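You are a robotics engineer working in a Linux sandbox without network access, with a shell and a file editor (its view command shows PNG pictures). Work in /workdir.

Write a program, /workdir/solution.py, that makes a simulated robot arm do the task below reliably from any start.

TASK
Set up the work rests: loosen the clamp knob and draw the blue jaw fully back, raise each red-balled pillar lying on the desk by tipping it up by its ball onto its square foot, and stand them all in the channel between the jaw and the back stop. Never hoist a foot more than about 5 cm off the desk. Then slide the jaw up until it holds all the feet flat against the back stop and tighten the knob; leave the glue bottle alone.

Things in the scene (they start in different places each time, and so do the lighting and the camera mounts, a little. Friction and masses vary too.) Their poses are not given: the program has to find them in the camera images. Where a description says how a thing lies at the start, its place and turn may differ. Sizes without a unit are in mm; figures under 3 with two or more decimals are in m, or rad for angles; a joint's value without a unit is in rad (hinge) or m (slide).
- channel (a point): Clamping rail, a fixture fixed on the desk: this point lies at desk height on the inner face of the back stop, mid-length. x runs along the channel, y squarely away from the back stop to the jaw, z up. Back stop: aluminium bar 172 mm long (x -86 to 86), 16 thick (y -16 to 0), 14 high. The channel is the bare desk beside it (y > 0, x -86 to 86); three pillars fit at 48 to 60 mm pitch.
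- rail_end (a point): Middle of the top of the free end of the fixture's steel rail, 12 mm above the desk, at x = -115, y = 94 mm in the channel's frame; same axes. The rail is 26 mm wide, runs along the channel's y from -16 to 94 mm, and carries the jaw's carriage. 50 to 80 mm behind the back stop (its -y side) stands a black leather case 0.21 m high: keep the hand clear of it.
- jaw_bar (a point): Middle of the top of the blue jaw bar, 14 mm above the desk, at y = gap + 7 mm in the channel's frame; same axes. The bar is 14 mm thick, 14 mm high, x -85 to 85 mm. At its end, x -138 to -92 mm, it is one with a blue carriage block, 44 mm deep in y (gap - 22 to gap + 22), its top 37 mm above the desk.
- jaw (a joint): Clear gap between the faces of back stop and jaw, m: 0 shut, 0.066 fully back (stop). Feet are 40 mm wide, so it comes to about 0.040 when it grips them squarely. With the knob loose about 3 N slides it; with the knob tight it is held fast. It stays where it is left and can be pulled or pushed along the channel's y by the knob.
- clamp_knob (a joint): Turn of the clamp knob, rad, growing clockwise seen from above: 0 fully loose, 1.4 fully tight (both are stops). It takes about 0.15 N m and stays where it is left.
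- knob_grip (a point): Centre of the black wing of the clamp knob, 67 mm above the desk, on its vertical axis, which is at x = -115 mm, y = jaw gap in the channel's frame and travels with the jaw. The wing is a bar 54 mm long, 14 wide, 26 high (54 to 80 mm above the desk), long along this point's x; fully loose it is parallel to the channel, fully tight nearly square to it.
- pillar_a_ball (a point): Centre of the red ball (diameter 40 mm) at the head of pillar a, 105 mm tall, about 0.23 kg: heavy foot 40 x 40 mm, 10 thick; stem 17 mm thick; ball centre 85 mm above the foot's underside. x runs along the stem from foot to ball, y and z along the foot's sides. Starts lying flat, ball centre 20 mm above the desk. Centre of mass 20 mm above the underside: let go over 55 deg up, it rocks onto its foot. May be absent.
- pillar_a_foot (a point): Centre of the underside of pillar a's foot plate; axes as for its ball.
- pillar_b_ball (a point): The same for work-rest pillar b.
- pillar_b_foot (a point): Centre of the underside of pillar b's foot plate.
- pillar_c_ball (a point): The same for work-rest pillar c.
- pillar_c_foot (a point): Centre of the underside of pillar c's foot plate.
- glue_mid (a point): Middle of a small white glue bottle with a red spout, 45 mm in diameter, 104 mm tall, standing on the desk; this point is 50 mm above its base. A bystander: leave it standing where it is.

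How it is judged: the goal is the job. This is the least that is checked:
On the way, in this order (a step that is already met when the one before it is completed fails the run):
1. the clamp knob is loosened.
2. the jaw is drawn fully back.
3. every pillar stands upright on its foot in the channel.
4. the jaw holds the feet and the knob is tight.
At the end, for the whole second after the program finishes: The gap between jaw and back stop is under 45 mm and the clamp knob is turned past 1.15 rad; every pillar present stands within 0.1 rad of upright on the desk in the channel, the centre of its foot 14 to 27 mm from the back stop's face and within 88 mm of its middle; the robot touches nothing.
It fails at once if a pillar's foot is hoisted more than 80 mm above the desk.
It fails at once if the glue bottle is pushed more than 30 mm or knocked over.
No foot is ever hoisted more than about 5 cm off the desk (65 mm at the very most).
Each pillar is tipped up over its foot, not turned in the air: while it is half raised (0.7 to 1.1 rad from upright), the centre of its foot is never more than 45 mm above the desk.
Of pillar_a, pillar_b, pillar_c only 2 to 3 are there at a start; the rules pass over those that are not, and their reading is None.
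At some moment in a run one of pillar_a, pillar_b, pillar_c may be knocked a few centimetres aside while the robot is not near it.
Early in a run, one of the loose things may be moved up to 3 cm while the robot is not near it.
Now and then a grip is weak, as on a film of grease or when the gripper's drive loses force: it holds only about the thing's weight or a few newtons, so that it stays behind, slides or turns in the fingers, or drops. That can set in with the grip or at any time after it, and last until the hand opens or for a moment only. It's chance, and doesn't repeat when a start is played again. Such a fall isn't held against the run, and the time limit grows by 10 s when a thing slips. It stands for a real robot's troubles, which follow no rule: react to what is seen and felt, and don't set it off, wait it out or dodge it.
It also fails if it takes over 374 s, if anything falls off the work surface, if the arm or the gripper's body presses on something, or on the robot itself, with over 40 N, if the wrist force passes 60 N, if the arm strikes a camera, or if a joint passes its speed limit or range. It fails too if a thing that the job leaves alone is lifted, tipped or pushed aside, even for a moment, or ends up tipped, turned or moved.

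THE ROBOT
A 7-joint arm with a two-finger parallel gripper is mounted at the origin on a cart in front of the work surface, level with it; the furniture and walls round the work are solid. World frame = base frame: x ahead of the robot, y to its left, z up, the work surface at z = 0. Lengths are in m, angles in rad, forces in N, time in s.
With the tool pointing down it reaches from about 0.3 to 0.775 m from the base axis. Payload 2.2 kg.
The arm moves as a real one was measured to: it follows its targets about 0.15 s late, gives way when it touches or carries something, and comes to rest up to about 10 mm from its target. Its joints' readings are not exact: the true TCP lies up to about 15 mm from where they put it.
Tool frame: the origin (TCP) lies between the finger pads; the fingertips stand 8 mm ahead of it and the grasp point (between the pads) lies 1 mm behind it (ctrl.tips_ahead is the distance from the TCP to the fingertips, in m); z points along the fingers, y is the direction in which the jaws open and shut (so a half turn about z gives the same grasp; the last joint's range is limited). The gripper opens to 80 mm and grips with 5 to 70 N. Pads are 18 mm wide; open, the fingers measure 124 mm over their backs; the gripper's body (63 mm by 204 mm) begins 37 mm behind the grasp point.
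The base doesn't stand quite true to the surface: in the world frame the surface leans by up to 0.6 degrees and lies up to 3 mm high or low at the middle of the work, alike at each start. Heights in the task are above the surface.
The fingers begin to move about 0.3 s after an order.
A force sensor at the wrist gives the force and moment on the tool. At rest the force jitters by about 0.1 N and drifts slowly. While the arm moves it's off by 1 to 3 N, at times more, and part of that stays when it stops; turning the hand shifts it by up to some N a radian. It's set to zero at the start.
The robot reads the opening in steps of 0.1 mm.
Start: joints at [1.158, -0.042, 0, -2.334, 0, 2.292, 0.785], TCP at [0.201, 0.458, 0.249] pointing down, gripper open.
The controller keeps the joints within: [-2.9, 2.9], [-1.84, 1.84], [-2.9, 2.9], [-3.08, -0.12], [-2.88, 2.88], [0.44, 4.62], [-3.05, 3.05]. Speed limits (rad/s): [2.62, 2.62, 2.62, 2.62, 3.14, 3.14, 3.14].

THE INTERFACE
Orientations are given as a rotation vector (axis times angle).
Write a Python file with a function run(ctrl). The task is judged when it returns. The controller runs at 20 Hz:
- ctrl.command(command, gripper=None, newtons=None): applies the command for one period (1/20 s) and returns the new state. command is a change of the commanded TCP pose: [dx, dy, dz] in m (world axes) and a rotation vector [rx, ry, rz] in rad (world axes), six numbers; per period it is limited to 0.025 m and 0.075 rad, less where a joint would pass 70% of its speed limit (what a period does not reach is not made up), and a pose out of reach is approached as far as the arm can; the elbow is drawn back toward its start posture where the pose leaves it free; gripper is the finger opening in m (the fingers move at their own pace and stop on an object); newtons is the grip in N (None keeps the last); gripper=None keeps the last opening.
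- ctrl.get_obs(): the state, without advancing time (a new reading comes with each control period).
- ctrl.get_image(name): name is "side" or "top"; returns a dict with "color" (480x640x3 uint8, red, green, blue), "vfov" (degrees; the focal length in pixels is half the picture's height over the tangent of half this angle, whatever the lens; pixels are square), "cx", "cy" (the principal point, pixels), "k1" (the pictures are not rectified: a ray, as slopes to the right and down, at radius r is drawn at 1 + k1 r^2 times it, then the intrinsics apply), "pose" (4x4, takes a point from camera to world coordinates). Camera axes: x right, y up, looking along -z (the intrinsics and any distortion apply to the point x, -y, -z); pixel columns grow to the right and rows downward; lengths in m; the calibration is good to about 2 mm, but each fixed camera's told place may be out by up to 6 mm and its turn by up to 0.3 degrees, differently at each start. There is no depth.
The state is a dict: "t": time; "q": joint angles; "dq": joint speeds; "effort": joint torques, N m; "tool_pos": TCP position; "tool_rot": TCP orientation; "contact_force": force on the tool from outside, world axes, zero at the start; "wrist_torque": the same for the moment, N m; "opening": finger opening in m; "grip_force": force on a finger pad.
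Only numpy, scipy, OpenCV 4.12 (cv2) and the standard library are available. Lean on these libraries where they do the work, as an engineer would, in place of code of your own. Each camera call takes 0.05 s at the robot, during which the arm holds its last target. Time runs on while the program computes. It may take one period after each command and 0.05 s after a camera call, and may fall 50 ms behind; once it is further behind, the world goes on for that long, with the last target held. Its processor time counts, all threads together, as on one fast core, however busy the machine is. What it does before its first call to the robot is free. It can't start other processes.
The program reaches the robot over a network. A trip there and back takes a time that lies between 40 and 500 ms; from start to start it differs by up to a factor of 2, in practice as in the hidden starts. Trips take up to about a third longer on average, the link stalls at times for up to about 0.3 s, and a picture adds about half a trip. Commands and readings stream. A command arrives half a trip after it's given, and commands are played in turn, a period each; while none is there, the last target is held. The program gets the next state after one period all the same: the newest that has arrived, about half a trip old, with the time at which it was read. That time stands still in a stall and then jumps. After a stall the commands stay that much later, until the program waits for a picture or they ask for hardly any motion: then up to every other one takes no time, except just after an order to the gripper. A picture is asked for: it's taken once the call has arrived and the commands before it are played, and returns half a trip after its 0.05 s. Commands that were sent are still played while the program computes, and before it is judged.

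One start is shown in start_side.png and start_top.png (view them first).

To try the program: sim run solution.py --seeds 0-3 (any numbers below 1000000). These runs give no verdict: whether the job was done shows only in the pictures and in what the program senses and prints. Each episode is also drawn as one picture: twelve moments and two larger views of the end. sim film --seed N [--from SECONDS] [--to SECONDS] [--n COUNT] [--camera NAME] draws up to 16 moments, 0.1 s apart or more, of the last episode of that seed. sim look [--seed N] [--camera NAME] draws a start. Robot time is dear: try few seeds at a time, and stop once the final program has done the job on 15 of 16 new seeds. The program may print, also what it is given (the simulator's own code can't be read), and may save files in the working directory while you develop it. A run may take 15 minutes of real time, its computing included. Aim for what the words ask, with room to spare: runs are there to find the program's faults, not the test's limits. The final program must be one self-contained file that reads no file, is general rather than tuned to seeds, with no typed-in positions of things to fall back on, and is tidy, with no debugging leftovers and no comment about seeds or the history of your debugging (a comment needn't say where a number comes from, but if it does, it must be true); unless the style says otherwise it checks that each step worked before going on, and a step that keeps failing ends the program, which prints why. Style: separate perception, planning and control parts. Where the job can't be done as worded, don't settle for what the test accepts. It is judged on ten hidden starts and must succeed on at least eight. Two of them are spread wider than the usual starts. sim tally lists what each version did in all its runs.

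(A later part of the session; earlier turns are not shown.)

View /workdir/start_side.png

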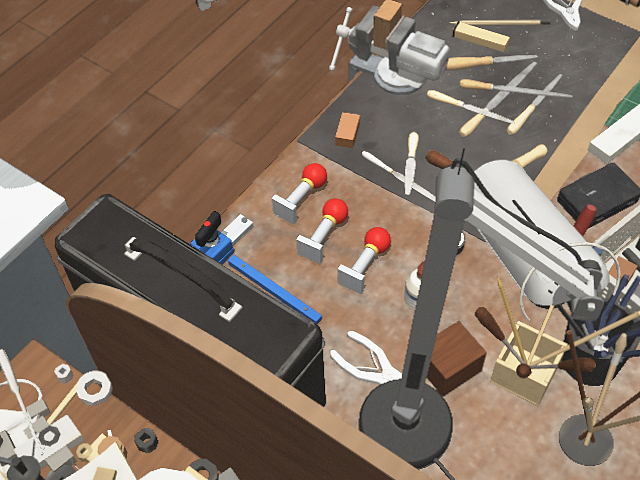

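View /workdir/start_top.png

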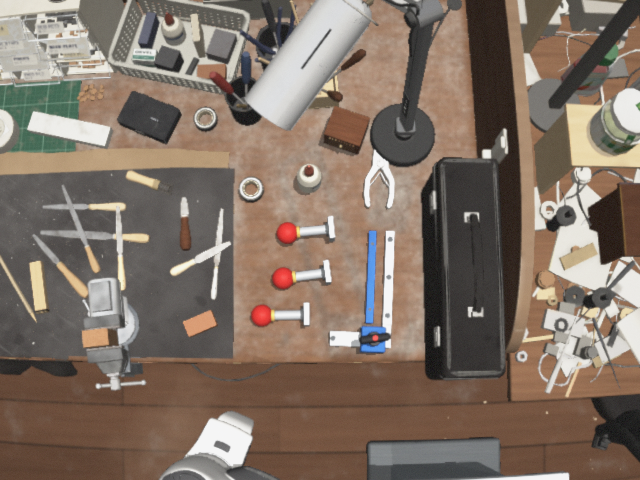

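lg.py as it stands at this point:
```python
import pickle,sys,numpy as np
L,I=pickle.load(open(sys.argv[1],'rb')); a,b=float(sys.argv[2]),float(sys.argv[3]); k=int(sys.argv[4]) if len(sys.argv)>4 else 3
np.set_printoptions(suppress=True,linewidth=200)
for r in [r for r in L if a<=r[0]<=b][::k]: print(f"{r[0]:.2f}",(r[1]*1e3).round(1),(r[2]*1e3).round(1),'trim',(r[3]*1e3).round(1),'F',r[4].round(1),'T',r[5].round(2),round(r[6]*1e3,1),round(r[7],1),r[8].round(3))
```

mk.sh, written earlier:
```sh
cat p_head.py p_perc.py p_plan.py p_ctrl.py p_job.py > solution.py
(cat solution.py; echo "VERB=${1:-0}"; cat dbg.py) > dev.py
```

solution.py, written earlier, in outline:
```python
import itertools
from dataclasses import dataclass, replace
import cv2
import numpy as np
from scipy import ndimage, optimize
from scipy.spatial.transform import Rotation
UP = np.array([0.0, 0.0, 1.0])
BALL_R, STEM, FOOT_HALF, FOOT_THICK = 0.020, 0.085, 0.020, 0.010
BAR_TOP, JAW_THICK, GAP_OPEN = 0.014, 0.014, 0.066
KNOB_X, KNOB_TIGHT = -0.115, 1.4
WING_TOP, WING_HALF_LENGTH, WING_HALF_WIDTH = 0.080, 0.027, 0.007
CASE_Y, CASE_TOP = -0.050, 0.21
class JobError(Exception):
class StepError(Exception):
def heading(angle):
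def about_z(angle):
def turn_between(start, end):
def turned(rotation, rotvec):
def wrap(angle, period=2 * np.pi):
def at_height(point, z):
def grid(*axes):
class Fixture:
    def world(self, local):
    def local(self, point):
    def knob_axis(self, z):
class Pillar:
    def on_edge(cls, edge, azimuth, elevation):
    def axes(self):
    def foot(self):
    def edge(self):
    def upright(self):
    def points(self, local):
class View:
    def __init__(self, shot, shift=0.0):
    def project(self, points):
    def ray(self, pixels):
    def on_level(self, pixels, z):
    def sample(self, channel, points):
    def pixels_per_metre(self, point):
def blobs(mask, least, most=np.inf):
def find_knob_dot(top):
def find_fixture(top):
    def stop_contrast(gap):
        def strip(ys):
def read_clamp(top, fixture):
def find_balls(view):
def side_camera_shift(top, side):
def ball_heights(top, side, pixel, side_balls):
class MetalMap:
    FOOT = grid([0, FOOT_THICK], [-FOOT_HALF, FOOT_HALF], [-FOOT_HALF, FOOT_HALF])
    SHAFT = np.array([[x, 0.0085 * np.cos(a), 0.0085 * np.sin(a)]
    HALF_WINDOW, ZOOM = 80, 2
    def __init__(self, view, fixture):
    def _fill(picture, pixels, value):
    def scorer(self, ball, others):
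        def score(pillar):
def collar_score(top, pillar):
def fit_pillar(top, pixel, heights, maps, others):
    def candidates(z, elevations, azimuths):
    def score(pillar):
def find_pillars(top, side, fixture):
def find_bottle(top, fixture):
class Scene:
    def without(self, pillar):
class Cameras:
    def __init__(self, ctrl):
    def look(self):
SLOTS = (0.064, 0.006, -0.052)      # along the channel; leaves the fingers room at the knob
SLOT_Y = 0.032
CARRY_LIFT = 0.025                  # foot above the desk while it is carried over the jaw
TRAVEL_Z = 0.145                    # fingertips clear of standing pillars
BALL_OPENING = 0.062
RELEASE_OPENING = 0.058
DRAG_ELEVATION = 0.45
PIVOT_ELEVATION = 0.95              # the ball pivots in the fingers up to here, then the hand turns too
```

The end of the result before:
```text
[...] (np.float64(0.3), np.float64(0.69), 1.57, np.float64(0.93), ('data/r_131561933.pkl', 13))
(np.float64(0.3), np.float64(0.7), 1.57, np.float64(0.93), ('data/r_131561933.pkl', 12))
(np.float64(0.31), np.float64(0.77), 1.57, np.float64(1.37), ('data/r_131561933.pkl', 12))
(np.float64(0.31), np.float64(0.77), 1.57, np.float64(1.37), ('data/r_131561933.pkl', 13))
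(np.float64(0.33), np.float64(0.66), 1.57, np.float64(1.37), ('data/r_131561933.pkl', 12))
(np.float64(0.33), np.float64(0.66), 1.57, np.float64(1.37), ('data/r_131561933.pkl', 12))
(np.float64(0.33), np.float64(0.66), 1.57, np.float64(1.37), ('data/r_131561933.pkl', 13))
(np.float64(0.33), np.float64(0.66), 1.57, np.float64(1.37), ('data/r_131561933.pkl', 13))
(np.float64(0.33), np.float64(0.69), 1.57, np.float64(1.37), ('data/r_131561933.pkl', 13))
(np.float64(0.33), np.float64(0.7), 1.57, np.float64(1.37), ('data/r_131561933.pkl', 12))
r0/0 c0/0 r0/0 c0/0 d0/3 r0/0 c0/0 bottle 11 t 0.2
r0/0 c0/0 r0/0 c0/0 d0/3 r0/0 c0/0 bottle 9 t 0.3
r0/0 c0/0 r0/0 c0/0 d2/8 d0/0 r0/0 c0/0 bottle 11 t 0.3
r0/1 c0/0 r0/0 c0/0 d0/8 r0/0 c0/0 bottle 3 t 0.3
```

```bash
cd /workdir; cat > tk.py <<'E'
from solution import *
import collections
rng=np.random.default_rng(1); res=collections.Counter()
for it in range(250):
    while True:
        fx=Fixture(np.array([rng.uniform(.51,.545),rng.uniform(.165,.24),0]),rng.uniform(-.13,.13),.066,0)
        b=np.array([rng.uniform(.68,.745),rng.uniform(.29,.36),0])
        a=rng.uniform(0,6.28); ball=np.array([rng.uniform(.56,.61),rng.uniform(.34,.42),.02])+rng.uniform(.04,.075)*heading(a)
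        p=Pillar(ball,np.pi/2+rng.uniform(-.7,.7),0.)
        seated=[Pillar(fx.world([x,.032,STEM]),fx.yaw,np.pi/2) for x in SLOTS[:2]]
        s=Scene(fx,seated+[p],b); c=Obstacles(s.without(p)).clearances(p.points(PILLAR_POINTS))
        if c.min()>0 and c[6]>.01: break
    out='';worst=1
    try:
      while not s.pillars[-1].upright and len(out)<5:
        k,h=plan_pillar_move(s); p=s.pillars[-1]; ob=Obstacles(s.without(p)); out+=k[0]
        for a in h: worst=min(worst,ob.clearances(a.hand_points(HAND_OPEN if k!='sweep' else HAND_SHUT))[6:8].min())
        q=h[-1].pillar; s=Scene(fx,seated+[Pillar(at_height(q.ball,.02),q.azimuth,0.) if k!='raise' else Pillar(at_height(q.ball,STEM),q.azimuth,np.pi/2)],b)
    except StepError as e: out+='FAIL'; print(p.ball.round(3),round(p.azimuth,2),b.round(3))
    res[out,'close' if worst<.012 else '']+=1
print(res)
E
python3 tk.py
```

```text
[0.665 0.322 0.02 ] 1.82 [0.717 0.344 0.   ]
Counter({('r', ''): 184, ('dr', ''): 56, ('dr', 'close'): 5, ('dddr', ''): 2, ('ddr', ''): 2, ('FAIL', ''): 1})
```

```bash
cd /workdir; sh mk.sh 0; cat dev.py inj.py > devinj.py; sim run devinj.py --seeds 5 | cut -c1-200; sim run dev.py --seeds 6,8,9,10 | grep -v -E "offset|^    .* s: (feel|loosen|draw|raise|carry|close|tighten)$" | cut -c1-200
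```

```text
seed 5: ran (297.87 s, 10.03 s of it while the program computed)
  peaks (forces smoothed over 0.04 s; joint_speed as a share of its limit): {'wrist_N': 21.36, 'joint_speed': 0.43}
  printed:
      look gap 6.5 knob 1.33 [-18.0, 179.0, 20.0] az 1.95 el 0.00 | [-137.0, 191.0, 20.0] az 1.93 el 0.00 | [61.0, 165.0, 20.0] az 1.79 el 0.00 | bottle [165.0, 114.0]
      0.0 s: feel
       offset [6.5, 1.1, 0.0]
       offset [6.5, 1.1, 6.5]
       offset [6.8, -0.6, 6.5]
      look gap 6.5 knob 1.33 [-137.0, 192.0, 20.0] az 1.93 el 0.00 | [-18.0, 179.0, 20.0] az 1.95 el 0.00 | [61.0, 165.0, 20.0] az 1.79 el 0.00 | bottle [164.0, 114.0]
     21.8 s: loosen
      look gap -0.4 knob 0.01 [-137.0, 191.0, 20.0] az 1.93 el 0.00 | [-18.0, 179.0, 20.0] az 1.95 el 0.00 | [61.0, 165.0, 20.0] az 1.79 el 0.00 | bottle [164.0, 114.0]
     35.1 s: draw
      look gap 65.5 knob 0.00 [-137.0, 192.0, 20.0] az 1.93 el 0.00 | [63.0, 167.0, 20.0] az 1.77 el 0.00 | [-18.0, 179.0, 20.0] az 1.95 el 0.00 | bottle [164.0, 114.0]
      plan raise [-137.0, 192.0, 20.0] -> [-60.0, 130.0, 85.0] n 4 yaw 0.36 0.36 lean 0.6 cpu 0.4
     51.9 s: raise
      look gap 64.9 knob 0.00 [-58.0, 132.0, 85.0] az 0.40 el 1.57 | [-18.0, 179.0, 20.0] az 1.95 el 0.00 | [107.0, 162.0, 20.0] az 1.26 el 0.00 | bottle [164.0, 114.0]
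      plan carry [-58.0, 132.0, 85.0] -> [64.0, 32.0, 110.0] n 4 yaw 0.4 0.0 lean 0.2 cpu 0.0
     70.8 s: carry
      INJECT drop 80.8
     82.1 s: carry failed: the thing slipped from the fingers
      look gap 65.1 knob -0.00 [-60.0, 71.0, 85.0] az 0.12 el 1.57 | [-18.0, 179.0, 20.0] az 1.95 el 0.00 | [107.0, 162.0, 20.0] az 1.26 el 0.00 | bottle [164.0, 114.0]
      plan carry [-60.0, 71.0, 85.0] -> [64.0, 32.0, 110.0] n 3 yaw -0.48 -0.6 lean 0.5 cpu 0.0
     85.4 s: carry
     94.3 s: carry failed: the fingers closed to 34 mm on the ball
      look gap 64.7 knob 0.00 [-59.0, 71.0, 85.0] az 0.10 el 1.57 | [-18.0, 179.0, 20.0] az 1.95 el 0.00 | [107.0, 162.0, 20.0] az 1.26 el 0.00 | bottle [164.0, 114.0]
      plan carry [-59.0, 71.0, 85.0] -> [64.0, 32.0, 110.0] n 3 yaw -0.5 -0.6 lean 0.5 cpu 0.0
     97.5 s: carry
    115.2 s: carry failed: the desk was not felt where it was expected
      look gap 64.7 knob 0.00 [61.0, 34.0, 85.0] az 0.09 el 1.57 | [-18.0, 179.0, 20.0] az 1.95 el 0.00 | [107.0, 162.0, 20.0] az 1.26 el 0.00 | bottle [164.0, 114.0]
      plan raise [-18.0, 179.0, 20.0] -> [15.0, 130.0, 85.0] n 4 yaw 0.38 0.38 lean 0.6 cpu 0.2
    118.9 s: raise
      INJECT drop 127.8
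    129.1 s: raise failed: the thing slipped from the fingers
      look gap 64.7 knob 0.00 [61.0, 34.0, 85.0] az 0.09 el 1.57 | [-20.0, 233.0, 20.0] az 1.96 el 0.00 | [107.0, 162.0, 20.0] az 1.26 el 0.00 | bottle [164.0, 114.0]
      plan raise [-20.0, 233.0, 20.0] -> [15.0, 130.0, 85.0] n 4 yaw 0.39 0.39 lean 0.6 cpu 0.1
    132.7 s: raise
      look gap 64.9 knob 0.00 [61.0, 34.0, 85.0] az 0.08 el 1.57 | [16.0, 130.0, 85.0] az 0.36 el 1.57 | [107.0, 162.0, 20.0] az 1.26 el 0.00 | bottle [164.0, 114.0]
      plan carry [16.0, 130.0, 85.0] -> [6.0, 32.0, 110.0] n 3 yaw 0.96 0.6 lean 0.5 cpu 0.0
    149.3 s: carry
      INJECT drop 162.0
      look gap 64.9 knob -0.00 [61.0, 34.0, 85.0] az 0.13 el 1.57 | [8.0, 35.0, 85.0] az -0.38 el 1.57 | [107.0, 162.0, 20.0] az 1.26 el 0.00 | bottle [164.0, 114.0]
      plan drag [107.0, 162.0, 20.0] -> [16.0, 190.0, 27.0] n 2 yaw 0.34 0.34 lean 0.3 cpu 0.1
    168.3 s: drag
      look gap 64.4 knob 0.00 [61.0, 34.0, 85.0] az 0.12 el 1.57 | [8.0, 35.0, 85.0] az -0.39 el 1.57 | [13.0, 190.0, 20.0] az 1.27 el 0.00 | bottle [164.0, 114.0]
      plan raise [13.0, 190.0, 20.0] -> [-15.0, 130.0, 85.0] n 4 yaw -0.3 -0.3 lean 0.3 cpu 0.1
    183.4 s: raise
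      look gap 64.6 knob 0.00 [61.0, 34.0, 85.0] az 0.10 el 1.57 | [-15.0, 129.0, 85.0] az -0.33 el 1.57 | [8.0, 35.0, 85.0] az -0.39 el 1.57 | bottle [164.0, 114.0]
      plan carry [-15.0, 129.0, 85.0] -> [-52.0, 32.0, 110.0] n 3 yaw 0.27 0.6 lean 0.5 cpu 0.0
    200.6 s: carry
      look gap 64.6 knob 0.00 [-52.0, 31.0, 85.0] az -0.01 el 1.57 | [61.0, 34.0, 85.0] az 0.13 el 1.57 | [8.0, 35.0, 85.0] az -0.39 el 1.57 | bottle [164.0, 114.0]
      plan carry [8.0, 35.0, 85.0] -> [6.0, 32.0, 110.0] n 3 yaw -0.74 -0.35 lean 0.5 cpu 0.0
    221.0 s: carry
      INJECT drop 231.9
    233.2 s: carry failed: the thing slipped from the fingers
      look gap 64.4 knob 0.00 [59.0, 40.0, 85.0] az -0.16 el 1.57 | [-0.0, 34.0, 85.0] az -0.46 el 1.57 | [-52.0, 31.0, 85.0] az -0.01 el 1.57 | bottle [164.0, 114.0]
      plan carry [-0.0, 34.0, 85.0] -> [6.0, 32.0, 110.0] n 3 yaw -0.46 0.0 lean 0.2 cpu 0.0
    236.7 s: carry
      look gap 64.4 knob 0.00 [-59.0, 29.0, 85.0] az -0.01 el 1.57 | [69.0, 40.0, 85.0] az -0.16 el 1.57 | [5.0, 30.0, 85.0] az 0.07 el 1.57 | bottle [164.0, 114.0]
    257.3 s: close
      look gap 39.6 knob -0.00 [71.0, 20.0, 85.0] az 0.02 el 1.57 | [5.0, 20.0, 85.0] az 0.02 el 1.57 | [-57.0, 20.0, 85.0] az 0.07 el 1.57 | bottle [164.0, 114.0]
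    272.0 s: tighten
      look gap 39.3 knob 1.39 [71.0, 20.0, 85.0] az 0.03 el 1.57 | [5.0, 20.0, 85.0] az 0.02 el 1.57 | [-57.0, 19.0, 85.0] az 0.04 el 1.57 | bottle [164.0, 114.0]
    Done: the pillars stand clamped in the channel.
    /workdir/data/r_439378734.pkl
seed 5 drawn, picture: /workdir/pics/film_15_5.png
1 run
seed 6: ran (9.62 s, 1.45 s of it while the program computed)
  peaks (forces smoothed over 0.04 s; joint_speed as a share of its limit): {'wrist_N': 0.03, 'joint_speed': 0.0}
  printed:
      0.0 s: look
      1.8 s: look
      3.7 s: look
      5.5 s: look
    Stopped: the step 'look' keeps failing: the glue bottle is not in view.
    /workdir/data/r_457272927.pkl
seed 8: ran (9.66 s, 1.49 s of it while the program computed)
  peaks (forces smoothed over 0.04 s; joint_speed as a share of its limit): {'wrist_N': 0.03, 'joint_speed': 0.0}
  printed:
      0.0 s: look
      1.8 s: look
      3.8 s: look
      5.6 s: look
    Stopped: the step 'look' keeps failing: the glue bottle is not in view.
    /workdir/data/r_457873999.pkl
seed 9: ran (64.72 s, 1.1 s of it while the program computed)
  peaks (forces smoothed over 0.04 s; joint_speed as a share of its limit): {'wrist_N': 24.48, 'joint_speed': 0.38}
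  printed:
      look gap 23.0 knob 1.37 [-11.0, 183.0, 20.0] az 1.73 el 0.00 | [-95.0, 223.0, 20.0] az 1.77 el 0.00 | bottle [196.0, 109.0]
      look gap 22.8 knob 1.37 [-11.0, 183.0, 20.0] az 1.73 el 0.00 | [-96.0, 223.0, 20.0] az 1.77 el 0.00 | bottle [196.0, 109.0]
      look gap 0.0 knob 0.01 [-11.0, 183.0, 20.0] az 1.73 el 0.00 | [-95.0, 223.0, 20.0] az 1.77 el 0.00 | bottle [196.0, 109.0]
     56.0 s: look
     57.6 s: look
     59.5 s: look
     61.1 s: look
    Stopped: the step 'look' keeps failing: only 1 of 2 pillars are in view.
    /workdir/data/r_489684553.pkl
seed 10: ran (207.55 s, 7.63 s of it while the program computed)
  peaks (forces smoothed over 0.04 s; joint_speed as a share of its limit): {'wrist_N': 22.2, 'joint_speed': 0.69}
  printed:
      look gap 17.5 knob 1.32 [-66.0, 194.0, 20.0] az 1.97 el 0.00 | [-134.0, 228.0, 20.0] az 1.77 el 0.00 | [29.0, 235.0, 20.0] az 1.87 el 0.00 | bottle [185.0, 159.0]
      look gap 17.4 knob 1.32 [-66.0, 194.0, 20.0] az 1.97 el 0.00 | [82.0, 229.0, 20.0] az 1.96 el 0.00 | [-134.0, 228.0, 20.0] az 1.77 el 0.00 | bottle [185.0, 160.0]
      look gap -0.7 knob 0.04 [82.0, 228.0, 20.0] az 1.95 el 0.00 | [-66.0, 194.0, 20.0] az 1.97 el 0.00 | [-134.0, 228.0, 20.0] az 1.77 el 0.00 | bottle [185.0, 159.0]
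      look gap 65.5 knob 0.00 [-66.0, 194.0, 20.0] az 1.97 el 0.00 | [82.0, 228.0, 20.0] az 1.95 el 0.00 | [-134.0, 228.0, 20.0] az 1.77 el 0.00 | bottle [185.0, 159.0]
      plan raise [82.0, 228.0, 20.0] -> [45.0, 130.0, 85.0] n 4 yaw 0.38 0.38 lean 0.0 cpu 0.7
      look gap 65.2 knob 0.01 [46.0, 126.0, 85.0] az 0.36 el 1.57 | [-66.0, 195.0, 20.0] az 1.96 el 0.00 | [-134.0, 228.0, 20.0] az 1.77 el 0.00 | bottle [185.0, 159.0]
      plan carry [46.0, 126.0, 85.0] -> [64.0, 32.0, 110.0] n 3 yaw 0.36 0.0 lean 0.2 cpu 0.0
      look gap 65.4 knob 0.01 [60.0, 33.0, 85.0] az -0.08 el 1.57 | [-66.0, 194.0, 20.0] az 1.97 el 0.00 | [-134.0, 228.0, 20.0] az 1.77 el 0.00 | bottle [185.0, 159.0]
      plan raise [-66.0, 194.0, 20.0] -> [-30.0, 130.0, 85.0] n 4 yaw 0.39 0.39 lean 0.0 cpu 0.5
      look gap 65.5 knob 0.01 [60.0, 33.0, 85.0] az -0.09 el 1.57 | [-28.0, 123.0, 85.0] az 0.38 el 1.57 | [-134.0, 228.0, 20.0] az 1.77 el 0.00 | bottle [185.0, 159.0]
      plan raise [-134.0, 228.0, 20.0] -> [-90.0, 130.0, 85.0] n 4 yaw 0.2 0.0 lean 0.6 cpu 0.1
      look gap 65.5 knob 0.00 [-22.0, 124.0, 85.0] az 0.36 el 1.57 | [60.0, 33.0, 85.0] az -0.08 el 1.57 | [-90.0, 129.0, 85.0] az -0.01 el 1.57 | bottle [185.0, 159.0]
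      plan carry [-90.0, 129.0, 85.0] -> [6.0, 32.0, 110.0] n 3 yaw 0.59 0.6 lean 0.5 cpu 0.0
      look gap 63.8 knob 0.00 [-22.0, 124.0, 85.0] az 0.36 el 1.57 | [64.0, 34.0, 85.0] az -0.18 el 1.57 | [7.0, 33.0, 85.0] az -0.05 el 1.57 | bottle [185.0, 159.0]
      plan carry [-22.0, 124.0, 85.0] -> [-52.0, 32.0, 110.0] n 3 yaw 0.96 0.6 lean 0.5 cpu 0.0
      look gap 63.8 knob 0.00 [64.0, 34.0, 85.0] az -0.18 el 1.57 | [7.0, 33.0, 85.0] az -0.06 el 1.57 | [-53.0, 30.0, 85.0] az 0.01 el 1.57 | bottle [185.0, 159.0]
      look gap 39.3 knob 0.00 [6.0, 19.0, 85.0] az 0.02 el 1.57 | [65.0, 19.0, 85.0] az 0.02 el 1.57 | [-52.0, 19.0, 85.0] az 0.04 el 1.57 | bottle [185.0, 159.0]
      look gap 39.3 knob 1.40 [6.0, 19.0, 85.0] az 0.01 el 1.57 | [65.0, 19.0, 85.0] az 0.03 el 1.57 | [-52.0, 19.0, 85.0] az 0.00 el 1.57 | bottle [185.0, 159.0]
    Done: the pillars stand clamped in the channel.
    /workdir/data/r_566494102.pkl
seed 6 drawn, picture: /workdir/pics/film_19_6.png
seed 8 drawn, picture: /workdir/pics/film_19_8.png
seed 9 drawn, picture: /workdir/pics/film_19_9.png
seed 10 drawn, picture: /workdir/pics/film_19_10.png
4 run
```

```bash
cd /workdir; python3 - <<'E'
from solution import *
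import pickle
out=[]
for f,k in (('457272927',0),('457873999',0),('489684553',3)):
    L,I=pickle.load(open(f'data/r_{f}.pkl','rb')); t=View(I[k]['top']); im=I[k]['top']['color'][...,::-1]
    m=np.zeros_like(im); r,g,b=np.moveaxis(t.rgb,-1,0)
    m[(r>1.6*g)&(r>1.6*b)&(r>50)]=(0,120,0); m[t.red]=(0,0,255); m[(t.brightness>110)&(abs(t.warmth)<.07)]=(255,255,255)
    out.append(cv2.resize(np.vstack([im[140:360,200:420],m[140:360,200:420]]),None,fx=3,fy=3,interpolation=cv2.INTER_NEAREST))
    print(find_balls(t))
cv2.imwrite('m.png',np.hstack(out))
E
sim film --seed 10 --from 88 --to 150 --n 16 --camera side
```

View /workdir/m.png

```text
[array([289.67870799, 234.48494876]), array([261.55095385, 276.07571877]), array([249.38307012, 314.41761019])]
[array([292.65932182, 219.96422952]), array([264.87156281, 255.81455112]), array([266.05330073, 300.04863465])]
[array([278.8443683 , 279.07054075])]
picture: /workdir/pics/part_4_10.png
```

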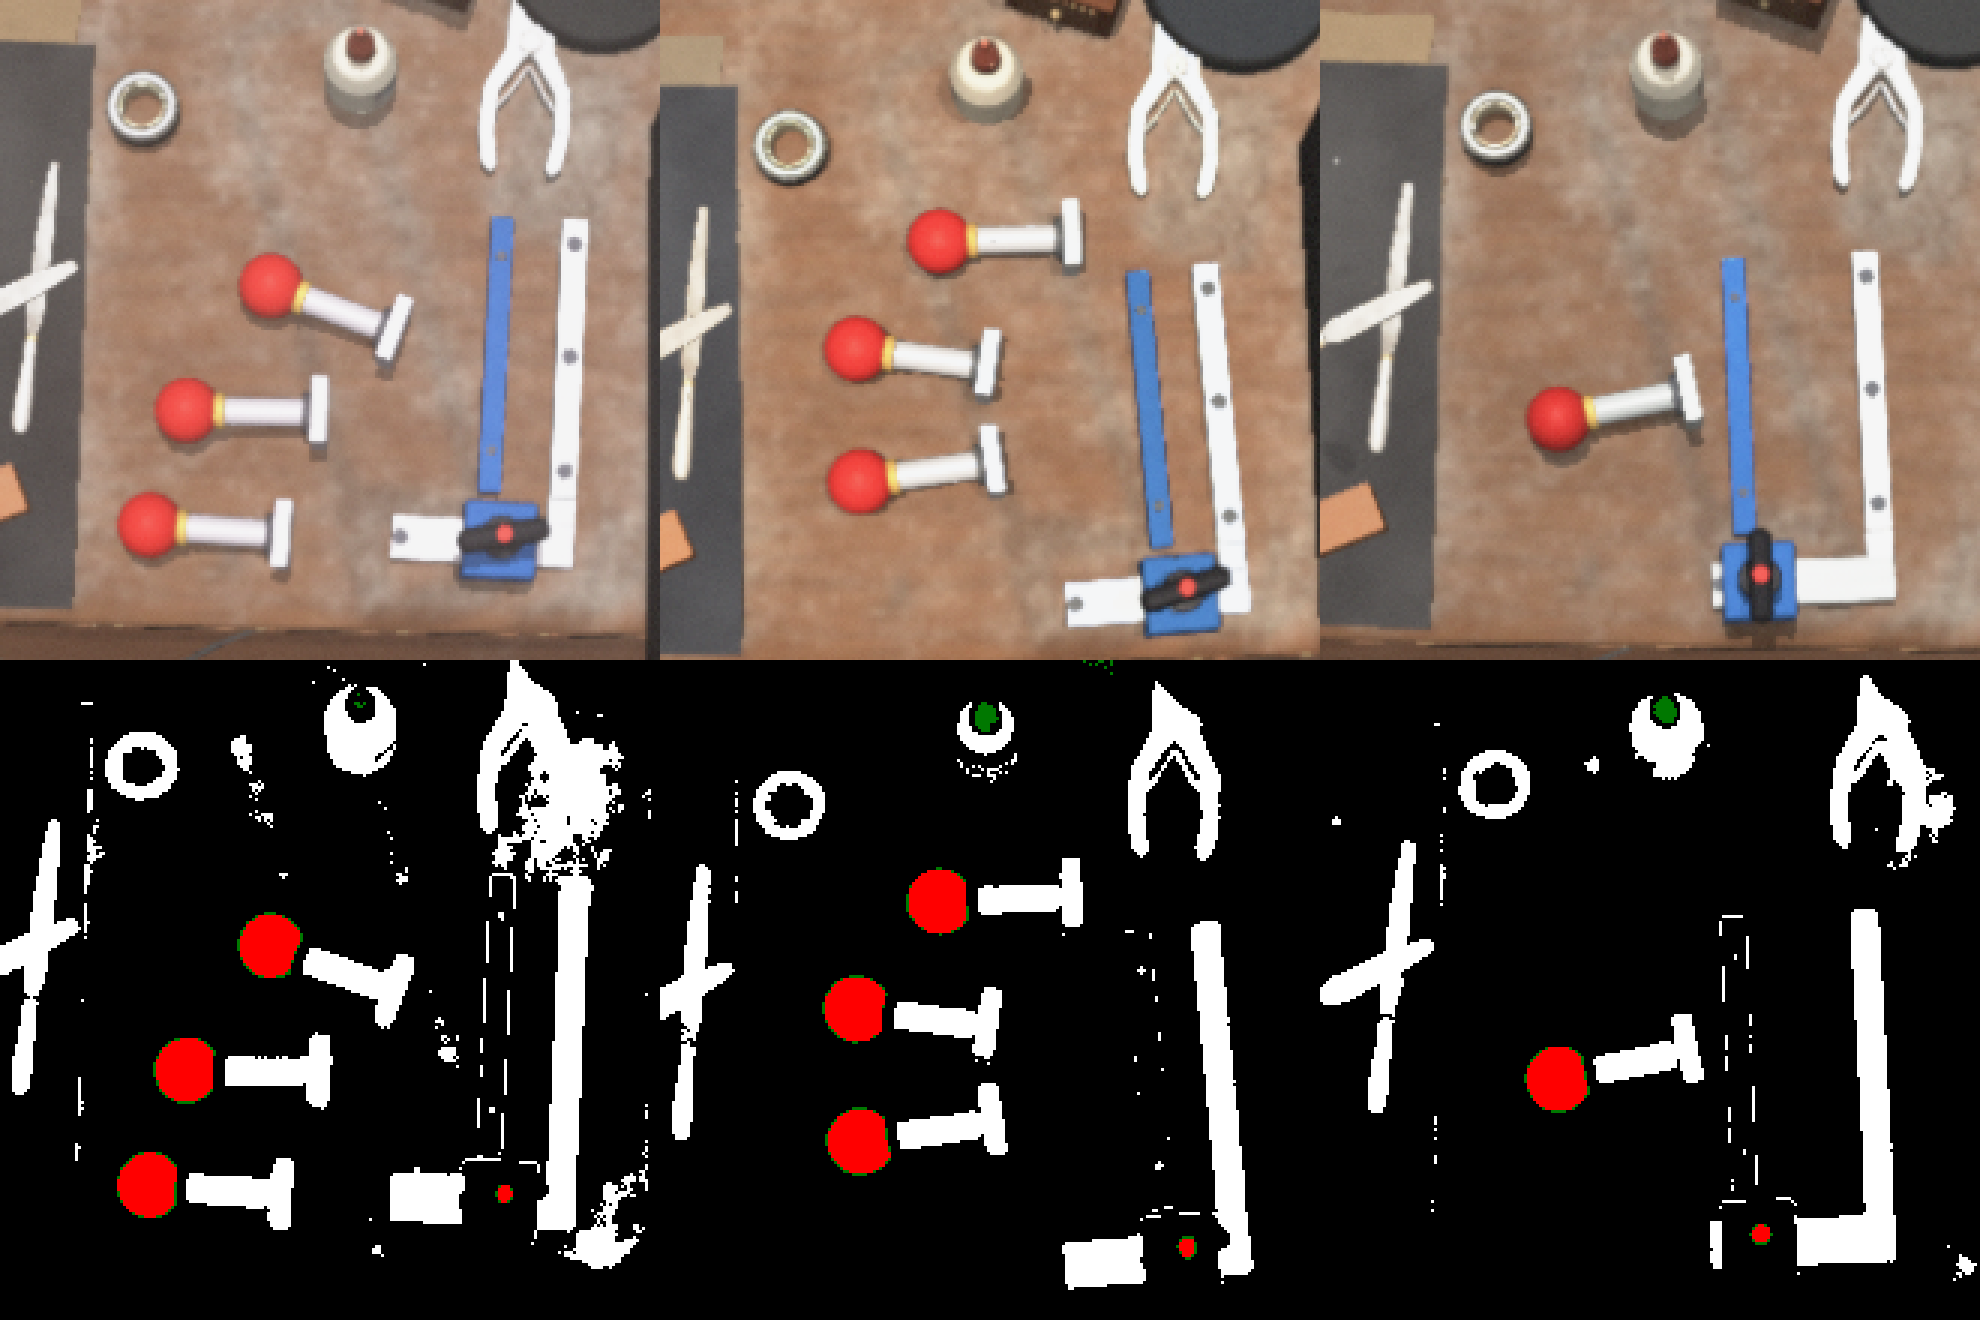

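```bash
cd /workdir; sim tally | tail -4; sim film --seed 9 --from 39 --to 56 --n 16 --camera side; sim film --seed 9 --from 39 --to 56 --n 16 --camera top
```

View /workdir/pics/part_5_9.png

View /workdir/pics/part_4_10.png

```text
version 5, devinj.py: 2 runs, on seeds 5,7; peak wrist force 23 N, highest fall 19 mm, largest shift of a thing to be left alone 9 mm
version 6, devinj.py: 1 runs, on seeds 5; peak wrist force 21 N, highest fall 12 mm, largest shift of a thing to be left alone 0 mm
version 7, dev.py: 4 runs, on seeds 6,8-10; peak wrist force 24 N, highest fall 723 mm, largest shift of a thing to be left alone 0 mm
The program as it stands hasn't run.
picture: /workdir/pics/part_5_9.png
picture: /workdir/pics/part_6_9.png
```

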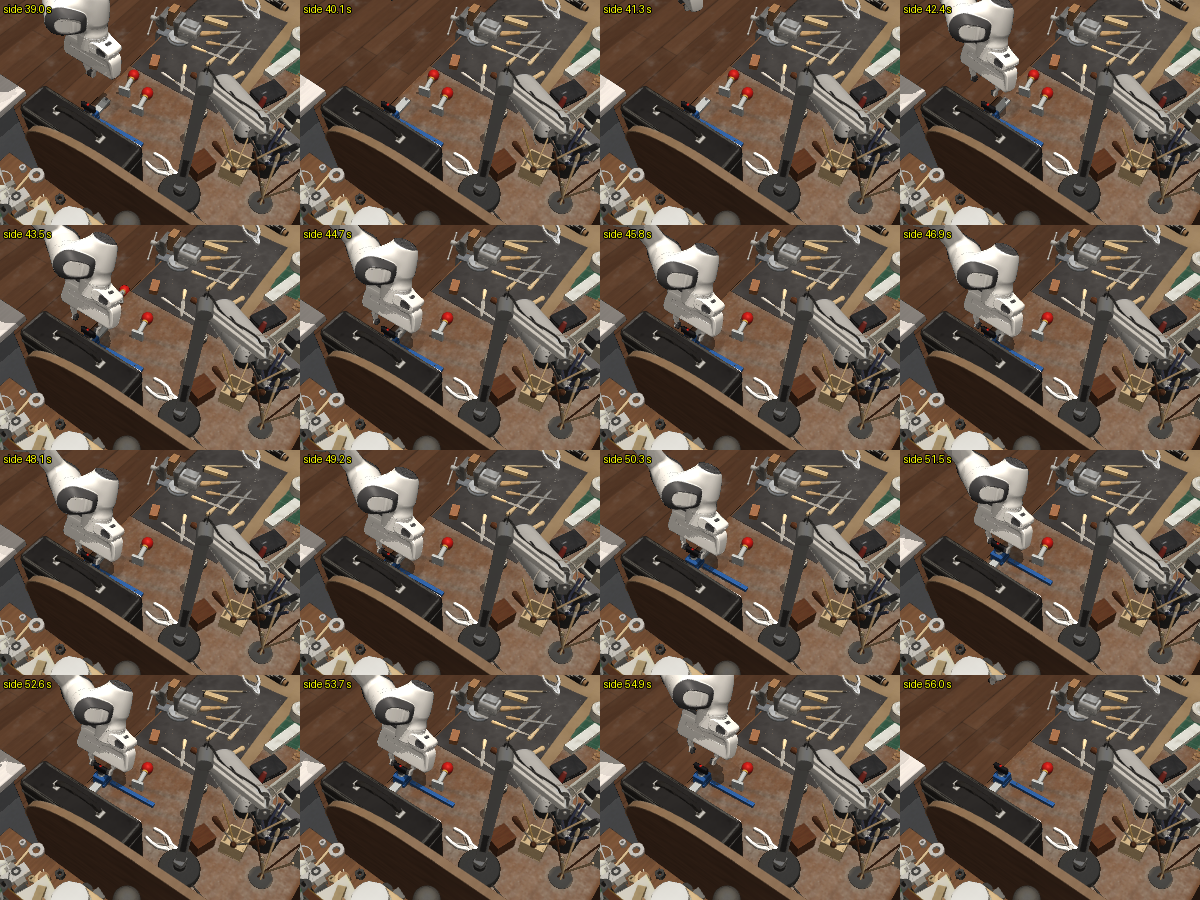

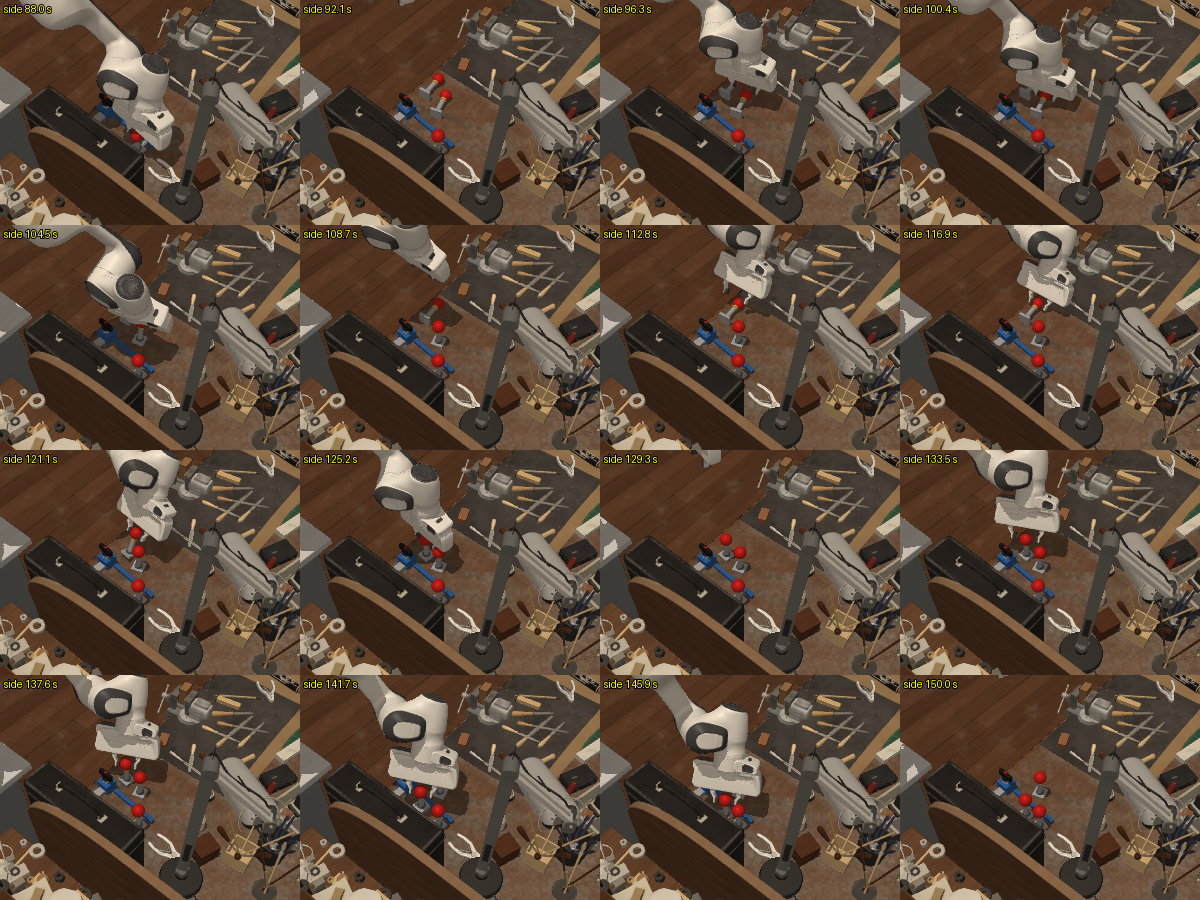

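```bash
cd /workdir; sim film --seed 9 --from 42.6 --to 44.1 --n 16 --camera side; python3 lg.py data/r_489684553.pkl 42.2 44.4 3 | cut -c1-120; python3 - <<'E'
from solution import *
import pickle
L,I=pickle.load(open('data/r_566494102.pkl','rb'))
class C:
    def get_image(s,n): return s.d[n]
c=C(); cam=Cameras(c); c.d=I[0]; cam.look()
for k in (5,6,7):
    c.d=I[k]; s=cam.look(); fx=s.fixture; print(k,fx)
    for p in s.pillars:
        if not is_seated(fx,p):
            cost,h=plan_carry(s,p,free_slots(s.without(p))[0]) if p.upright else plan_raise(s,p)
            ob=Obstacles(s.without(p)); print((fx.local(p.ball)*1e3).round(),cost,free_slots(s.without(p)),len(h))
            for a in h: print('   ',(ob.clearances(a.hand_points(HAND_OPEN))*1e3).round())
            if not p.upright: print('  lean .6',(ob.clearances(Hold(p,h[0].yaw,.6).hand_points(HAND_OPEN))*1e3).round())
E
python3 lg.py data/r_566494102.pkl 138 148 6 | cut -c1-120
```

View /workdir/pics/part_7_9.png

```text
picture: /workdir/pics/part_7_9.png
42.23 [407.9 213.1 112.8] [364.5 252.5 139.9] trim [0. 0. 0.] F [-0.3 -0.7  1.4] T [ 0.44 -0.04  0.01] 74.0 0.0 [ 0.077 
42.38 [416.4 203.  107.1] [384.1 229.5 127.3] trim [0. 0. 0.] F [ 1.7 -2.4  0.1] T [ 0.47 -0.05  0.01] 74.0 0.0 [ 0.057 
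42.55 [418.2 200.9 106. ] [400.8 210.8 115.5] trim [0. 0. 0.] F [ 1.2 -1.3 -0.3] T [ 0.51 -0.06  0.02] 74.0 0.0 [ 0.027 
42.68 [418.2 200.9 106. ] [409.1 202.4 109.6] trim [0. 0. 0.] F [ 0.8 -2.4  0.6] T [ 0.54 -0.05  0.02] 74.0 0.0 [ 0.01  
42.84 [418.2 200.9 106. ] [412.6 200.4 107.2] trim [0. 0. 0.] F [ 0.6 -1.5  0.8] T [ 0.65  0.   -0.  ] 74.0 0.0 [ 0.003 
42.99 [418.2 200.9 106. ] [413.3 200.7 107.6] trim [ 0.4  0.  -0.1] F [ 0.4 -1.7  1.4] T [ 0.61  0.   -0.  ] 74.0 0.0 [ 
43.15 [418.2 200.9 106. ] [413.4 200.6 107.6] trim [ 1.6  0.1 -0.5] F [ 0.4 -2.1  1. ] T [0.59 0.01 0.01] 74.0 0.0 [ 0.0
43.28 [418.2 200.9 106. ] [413.5 200.6 107.7] trim [ 2.7  0.2 -0.9] F [ 0.3 -1.6  1. ] T [ 0.6 -0.  -0. ] 74.0 0.0 [ 0.0
43.44 [418.2 200.9 106. ] [414.1 200.6 107.9] trim [ 3.8  0.3 -1.3] F [ 0.3 -1.8  1.3] T [ 0.6   0.01 -0.  ] 74.0 0.0 [-
43.59 [418.2 200.9 106. ] [414.8 200.8 108.2] trim [ 4.7  0.3 -1.8] F [ 0.1 -1.8  0.8] T [ 0.59 -0.    0.01] 74.0 0.0 [-
43.74 [418.2 200.9 106. ] [415.6 201.1 107.9] trim [ 5.5  0.4 -2.3] F [ 0.4 -2.   1.3] T [0.59 0.01 0.  ] 74.0 0.0 [-0.0
43.90 [418.2 200.9 106. ] [416.5 201.2 107.3] trim [ 6.   0.3 -2.7] F [ 0.2 -1.5  1.2] T [0.6  0.01 0.  ] 74.0 0.0 [-0.0
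44.02 [418.2 200.9 102. ] [417.3 201.1 106.8] trim [ 6.4  0.3 -2.9] F [ 0.2 -0.2  0.4] T [ 0.6   0.02 -0.  ] 74.0 0.0 [-
44.20 [418.2 200.9  96. ] [418.  201.  106.3] trim [ 6.5  0.2 -2.9] F [ 0.5 -0.3  0.3] T [0.59 0.01 0.  ] 74.0 0.0 [-0.0
44.34 [418.2 200.9  90. ] [418.3 200.9 103.9] trim [ 6.5  0.2 -2.9] F [0.5 0.2 0. ] T [ 0.59  0.02 -0.01] 74.0 0.0 [-0. 
5 Fixture(origin=array([0.52676897, 0.17675985, 0.        ]), yaw=-0.09035125908253967, gap=np.float64(0.06539037693403985), knob=0.005522061231718122)
[-66. 194.  20.] 1.3060390211907165 [0.006, -0.052] 4
    [134.  80.  59.  45.  54. 176. 129. 141. 147. 157. 147.  25.   6.   9.]
    [163. 112.  95.  78.  71. 193. 136. 145. 161. 173. 174.  25.  26.  28.]
    [152.  94.  87.  76.  54. 161. 123. 124. 130. 145. 153.  67.  51.  34.]
    [101.  66.  72.  49.  23.  53.  94.  98.  59.  76. 106. 114.  73.  54.]
  lean .6 [162.  88.  73.  73.  80. 200. 147. 159. 173. 176. 158.  -3.   1.   8.]
[-134.  228.   20.] 12.564333463524234 [0.006, -0.052] 4
    [211. 144. 121. 121. 132. 240. 203. 215. 197. 207. 197.  19.  45. 100.]
    [225. 151. 147. 138. 138. 258.  88.  92. 177. 190. 183.  51.  65.  94.]
    [202. 128. 144. 127. 114. 224.  75.  67. 147. 161. 158.  59.  70.  71.]
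    [139.  89. 113.  88.  58. 112.  42.  30.  71.  87. 115.  76.  63.  43.]
  lean .6 [210. 143. 120. 124. 140. 253. 211. 223. 210. 221. 211.  18.  44. 111.]
6 Fixture(origin=array([0.52676897, 0.17675985, 0.        ]), yaw=-0.09035125908253967, gap=np.float64(0.06546689439290593), knob=0.005377534003625311)
[-28. 123.  85.] 2.8291482272293824 [0.006, -0.052] 3
    [106.  60.  77.  52.  22.  83. 148. 148.  90. 102. 111. 111.  87.  68.]
    [123.  84.  98.  71.  42.  83. 160. 156.  92. 107. 128. 128. 109.  90.]
    [ 84.  84. 111.  92.  56.  16. 120. 117.   8.  32.  88. 203. 157. 140.]
[-134.  228.   20.] 0.6829691746712839 [0.006, -0.052] 4
    [210. 143. 120. 124. 139. 253. 211. 223. 211. 221. 211. 100. 110.  97.]
    [208. 131. 118. 118. 132. 255. 164. 171. 167. 180. 181.  70.  75.  77.]
    [182. 111. 101.  92.  97. 220. 164. 167. 139. 155. 162.  32.  43.  74.]
    [135.  74.  69.  51.  47. 126. 162. 164.  69.  88. 124.  -2.  13.  66.]
  lean .6 [210. 143. 120. 124. 139. 253. 211. 223. 211. 221. 211. 100. 110.  97.]
7 Fixture(origin=array([0.52676897, 0.17675985, 0.        ]), yaw=-0.09035125908253967, gap=np.float64(0.06553197106135435), knob=0.004851084021423248)
[-22. 124.  85.] 4.180057301845884 [0.006, -0.052] 3
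    [122.  70.  83.  62.  54. 140.  85.  88.  56.  74.  90.   4.  19.  63.]
    [138.  92. 104.  82.  60. 140.  97.  93.  65.  81. 110.  12.  32.  88.]
    [ 84.  84. 115.  90.  61.  16. 152. 147.  10.  30.  87.  37.  60. 110.]
[-90. 129.  85.] 4.101794905201194 [0.006, -0.052] 3
    [117.  75.  62.  42.  23. 114. 177. 179.  12.  25.  66. 134. 145. 144.]
    [133.  97.  87.  64.  35. 114. 188. 185.  19.  40.  90. 135. 149. 158.]
    [ 84.  84. 111.  92.  56.  16. 120. 116.  43.  65. 108.   8.  32.  88.]
138.03 [448.9 313.2 109.1] [453.6 315.8 104.1] trim [0. 0. 4.] F [ 0.3 -0.1 -1.5] T [ 0.78  0.42 -0.02] 38.8 30.0 [ 0.01
138.32 [448.9 313.2 109.1] [453.4 315.7 106.6] trim [-0.4 -0.2  4.2] F [-0.1 -0.1 -2. ] T [ 0.79  0.44 -0.02] 38.8 30.0 
138.64 [448.9 313.2 109.1] [453.3 315.4 106.5] trim [-2.5 -1.4  5.4] F [-0.1 -0.  -1.8] T [ 0.8   0.43 -0.02] 38.8 30.0 
138.93 [448.9 313.2 109.1] [452.2 314.7 106.4] trim [-4.4 -2.3  6.7] F [ 0.3 -0.3 -1.8] T [ 0.83  0.43 -0.03] 38.8 30.0 
139.22 [448.9 313.2 109.1] [451.2 314.  107.5] trim [-5.8 -2.9  7.9] F [ 0.   0.1 -2.1] T [ 0.82  0.44 -0.01] 38.8 30.0 
139.54 [452.8 308.4 109.1] [449.9 313.1 108.9] trim [-5.9 -3.   8. ] F [-0.2 -0.2 -2.1] T [ 0.81  0.42 -0.02] 38.8 30.0 
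139.83 [463.  296.  109.1] [450.9 310.2 109.3] trim [-5.9 -3.   8. ] F [ 0.2 -0.4 -2.5] T [ 0.87  0.45 -0.01] 38.8 30.0 
140.14 [477.4 278.6 109.1] [460.6 295.5 110.4] trim [-5.9 -3.   8. ] F [ 0.3  1.  -1.4] T [ 0.85  0.41 -0.  ] 38.8 30.0 
140.44 [493.8 258.7 109.1] [472.1 278.8 111.6] trim [-5.9 -3.   8. ] F [-0.7  1.2 -2.4] T [1.04 0.43 0.01] 38.8 30.0 [-0
140.72 [510.  239.1 109.1] [487.7 256.1 113.2] trim [-5.9 -3.   8. ] F [ 0.9  0.8 -2.4] T [ 0.85  0.33 -0.02] 38.8 30.0 
141.03 [523.8 222.3 109.1] [501.9 237.  114.7] trim [-5.9 -3.   8. ] F [-0.1  1.1 -1.8] T [ 0.83  0.36 -0.01] 38.8 30.0 
141.34 [533.1 211.  109.1] [514.8 218.8 116.2] trim [-5.9 -3.   8. ] F [ 1.   0.4 -1.8] T [ 0.83  0.34 -0.01] 38.8 30.0 
141.64 [535.9 207.7 109.1] [522.3 207.7 117. ] trim [-5.9 -3.   8. ] F [ 0.2  0.1 -1.9] T [ 0.81  0.33 -0.01] 38.8 30.0 
141.84 [535.9 207.7 109.1] [524.3 204.8 117. ] trim [-5.9 -3.   8. ] F [ 0.  -0.5 -1.9] T [ 0.81  0.34 -0.02] 38.8 30.0 
142.24 [535.9 207.7 109.1] [524.5 204.7 116.9] trim [-2.3 -2.   5.5] F [-0.1 -0.1 -1.9] T [ 0.82  0.34 -0.03] 38.8 30.0 
142.53 [535.9 207.7 109.1] [525.6 205.3 116. ] trim [ 3.1 -0.7  1.8] F [-0.5 -0.4 -2. ] T [ 0.82  0.36 -0.01] 38.8 30.0 
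142.84 [535.9 207.7 109.1] [529.9 206.  111.6] trim [ 7.3  0.4 -0.6] F [-0.1 -0.1 -2.3] T [ 0.8   0.39 -0.02] 38.8 30.0 
143.13 [535.9 207.7 109.1] [534.4 207.4 108.7] trim [ 9.2  0.9 -1.2] F [ 0.3  0.4 -2.3] T [ 0.8   0.42 -0.02] 38.8 30.0 
143.43 [535.9 207.7 104.6] [537.1 208.3 107.6] trim [ 9.3  0.8 -1.1] F [-0.2 -0.2 -0.3] T [ 0.79  0.42 -0.02] 38.8 30.0 
143.72 [535.9 207.7  99.2] [537.5 208.2 105.4] trim [ 8.8  0.7 -1.1] F [-0.4 -0.2 -0.7] T [ 0.77  0.42 -0.01] 38.8 30.0 
144.04 [535.9 207.7  93.8] [537.1 207.9  99. ] trim [ 8.4  0.5 -1.1] F [-0.5 -0.4 -0.3] T [ 0.78  0.44 -0.02] 38.8 30.0 
144.32 [535.9 207.7  88.4] [536.8 207.6  94.1] trim [ 8.   0.5 -1.1] F [-0.9 -0.5 -0.3] T [ 0.8   0.43 -0.02] 38.8 30.0 
144.64 [535.9 207.7  83. ] [536.5 207.5  88.4] trim [ 7.8  0.5 -1.1] F [-0.6 -0.3 -0.4] T [ 0.8   0.44 -0.02] 38.8 30.0 
144.93 [535.9 207.7  78.5] [537.1 207.7  86.2] trim [ 7.6  0.6 -1.1] F [-1.3 -0.   4.1] T [ 0.46  0.38 -0.08] 38.8 30.0 
145.22 [537.3 207.9  85.9] [537.3 207.9  85.9] trim [0. 0. 0.] F [-1.8  0.1  8.3] T [ 0.08  0.43 -0.16] 38.8 30.0 [-0. -
145.53 [537.3 207.9  85.9] [537.4 208.   85.9] trim [0. 0. 0.] F [-1.7 -0.1  6.2] T [ 0.2   0.43 -0.14] 38.8 30.0 [ 0.  
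145.83 [537.3 207.9  85.9] [537.5 208.   86. ] trim [0. 0. 0.] F [-1.6 -0.1  5.8] T [ 0.22  0.45 -0.14] 38.8 30.0 [ 0.  
146.14 [537.3 207.9  85.9] [537.4 208.   85.9] trim [0. 0. 0.] F [-0.8 -0.5  1.9] T [ 0.63  0.4  -0.04] 57.3 0.1 [ 0.   
146.44 [537.3 207.9 114.5] [537.4 208.   85.9] trim [0. 0. 0.] F [-0.8 -0.4  1.9] T [ 0.64  0.41 -0.04] 58.0 0.1 [ 0.   
146.72 [534.3 210.1 131.1] [542.9 211.2 103.8] trim [0. 0. 0.] F [-0.4 -0.7  2.8] T [ 0.64  0.38 -0.02] 58.0 0.0 [ 0.007
147.03 [494.8 239.4 145. ] [542.9 211.  130.1] trim [0. 0. 0.] F [-0.2 -0.5  1.6] T [ 0.51  0.3  -0.01] 58.0 0.0 [-0.052
147.32 [424.  291.7 169.9] [508.7 243.  135.4] trim [0. 0. 0.] F [-0.8 -1.3  0.9] T [0.55 0.25 0.01] 58.0 0.0 [-0.114 -0
147.64 [340.8 353.3 199.1] [432.7 301.9 165. ] trim [0. 0. 0.] F [0.3 0.7 0.9] T [ 0.45  0.17 -0.01] 58.0 0.0 [-0.134 -0
147.93 [263.8 410.2 226.2] [348.5 362.2 194.7] trim [0. 0. 0.] F [-1.1  0.7  1.2] T [ 0.31  0.11 -0.02] 58.0 0.0 [-0.127
```

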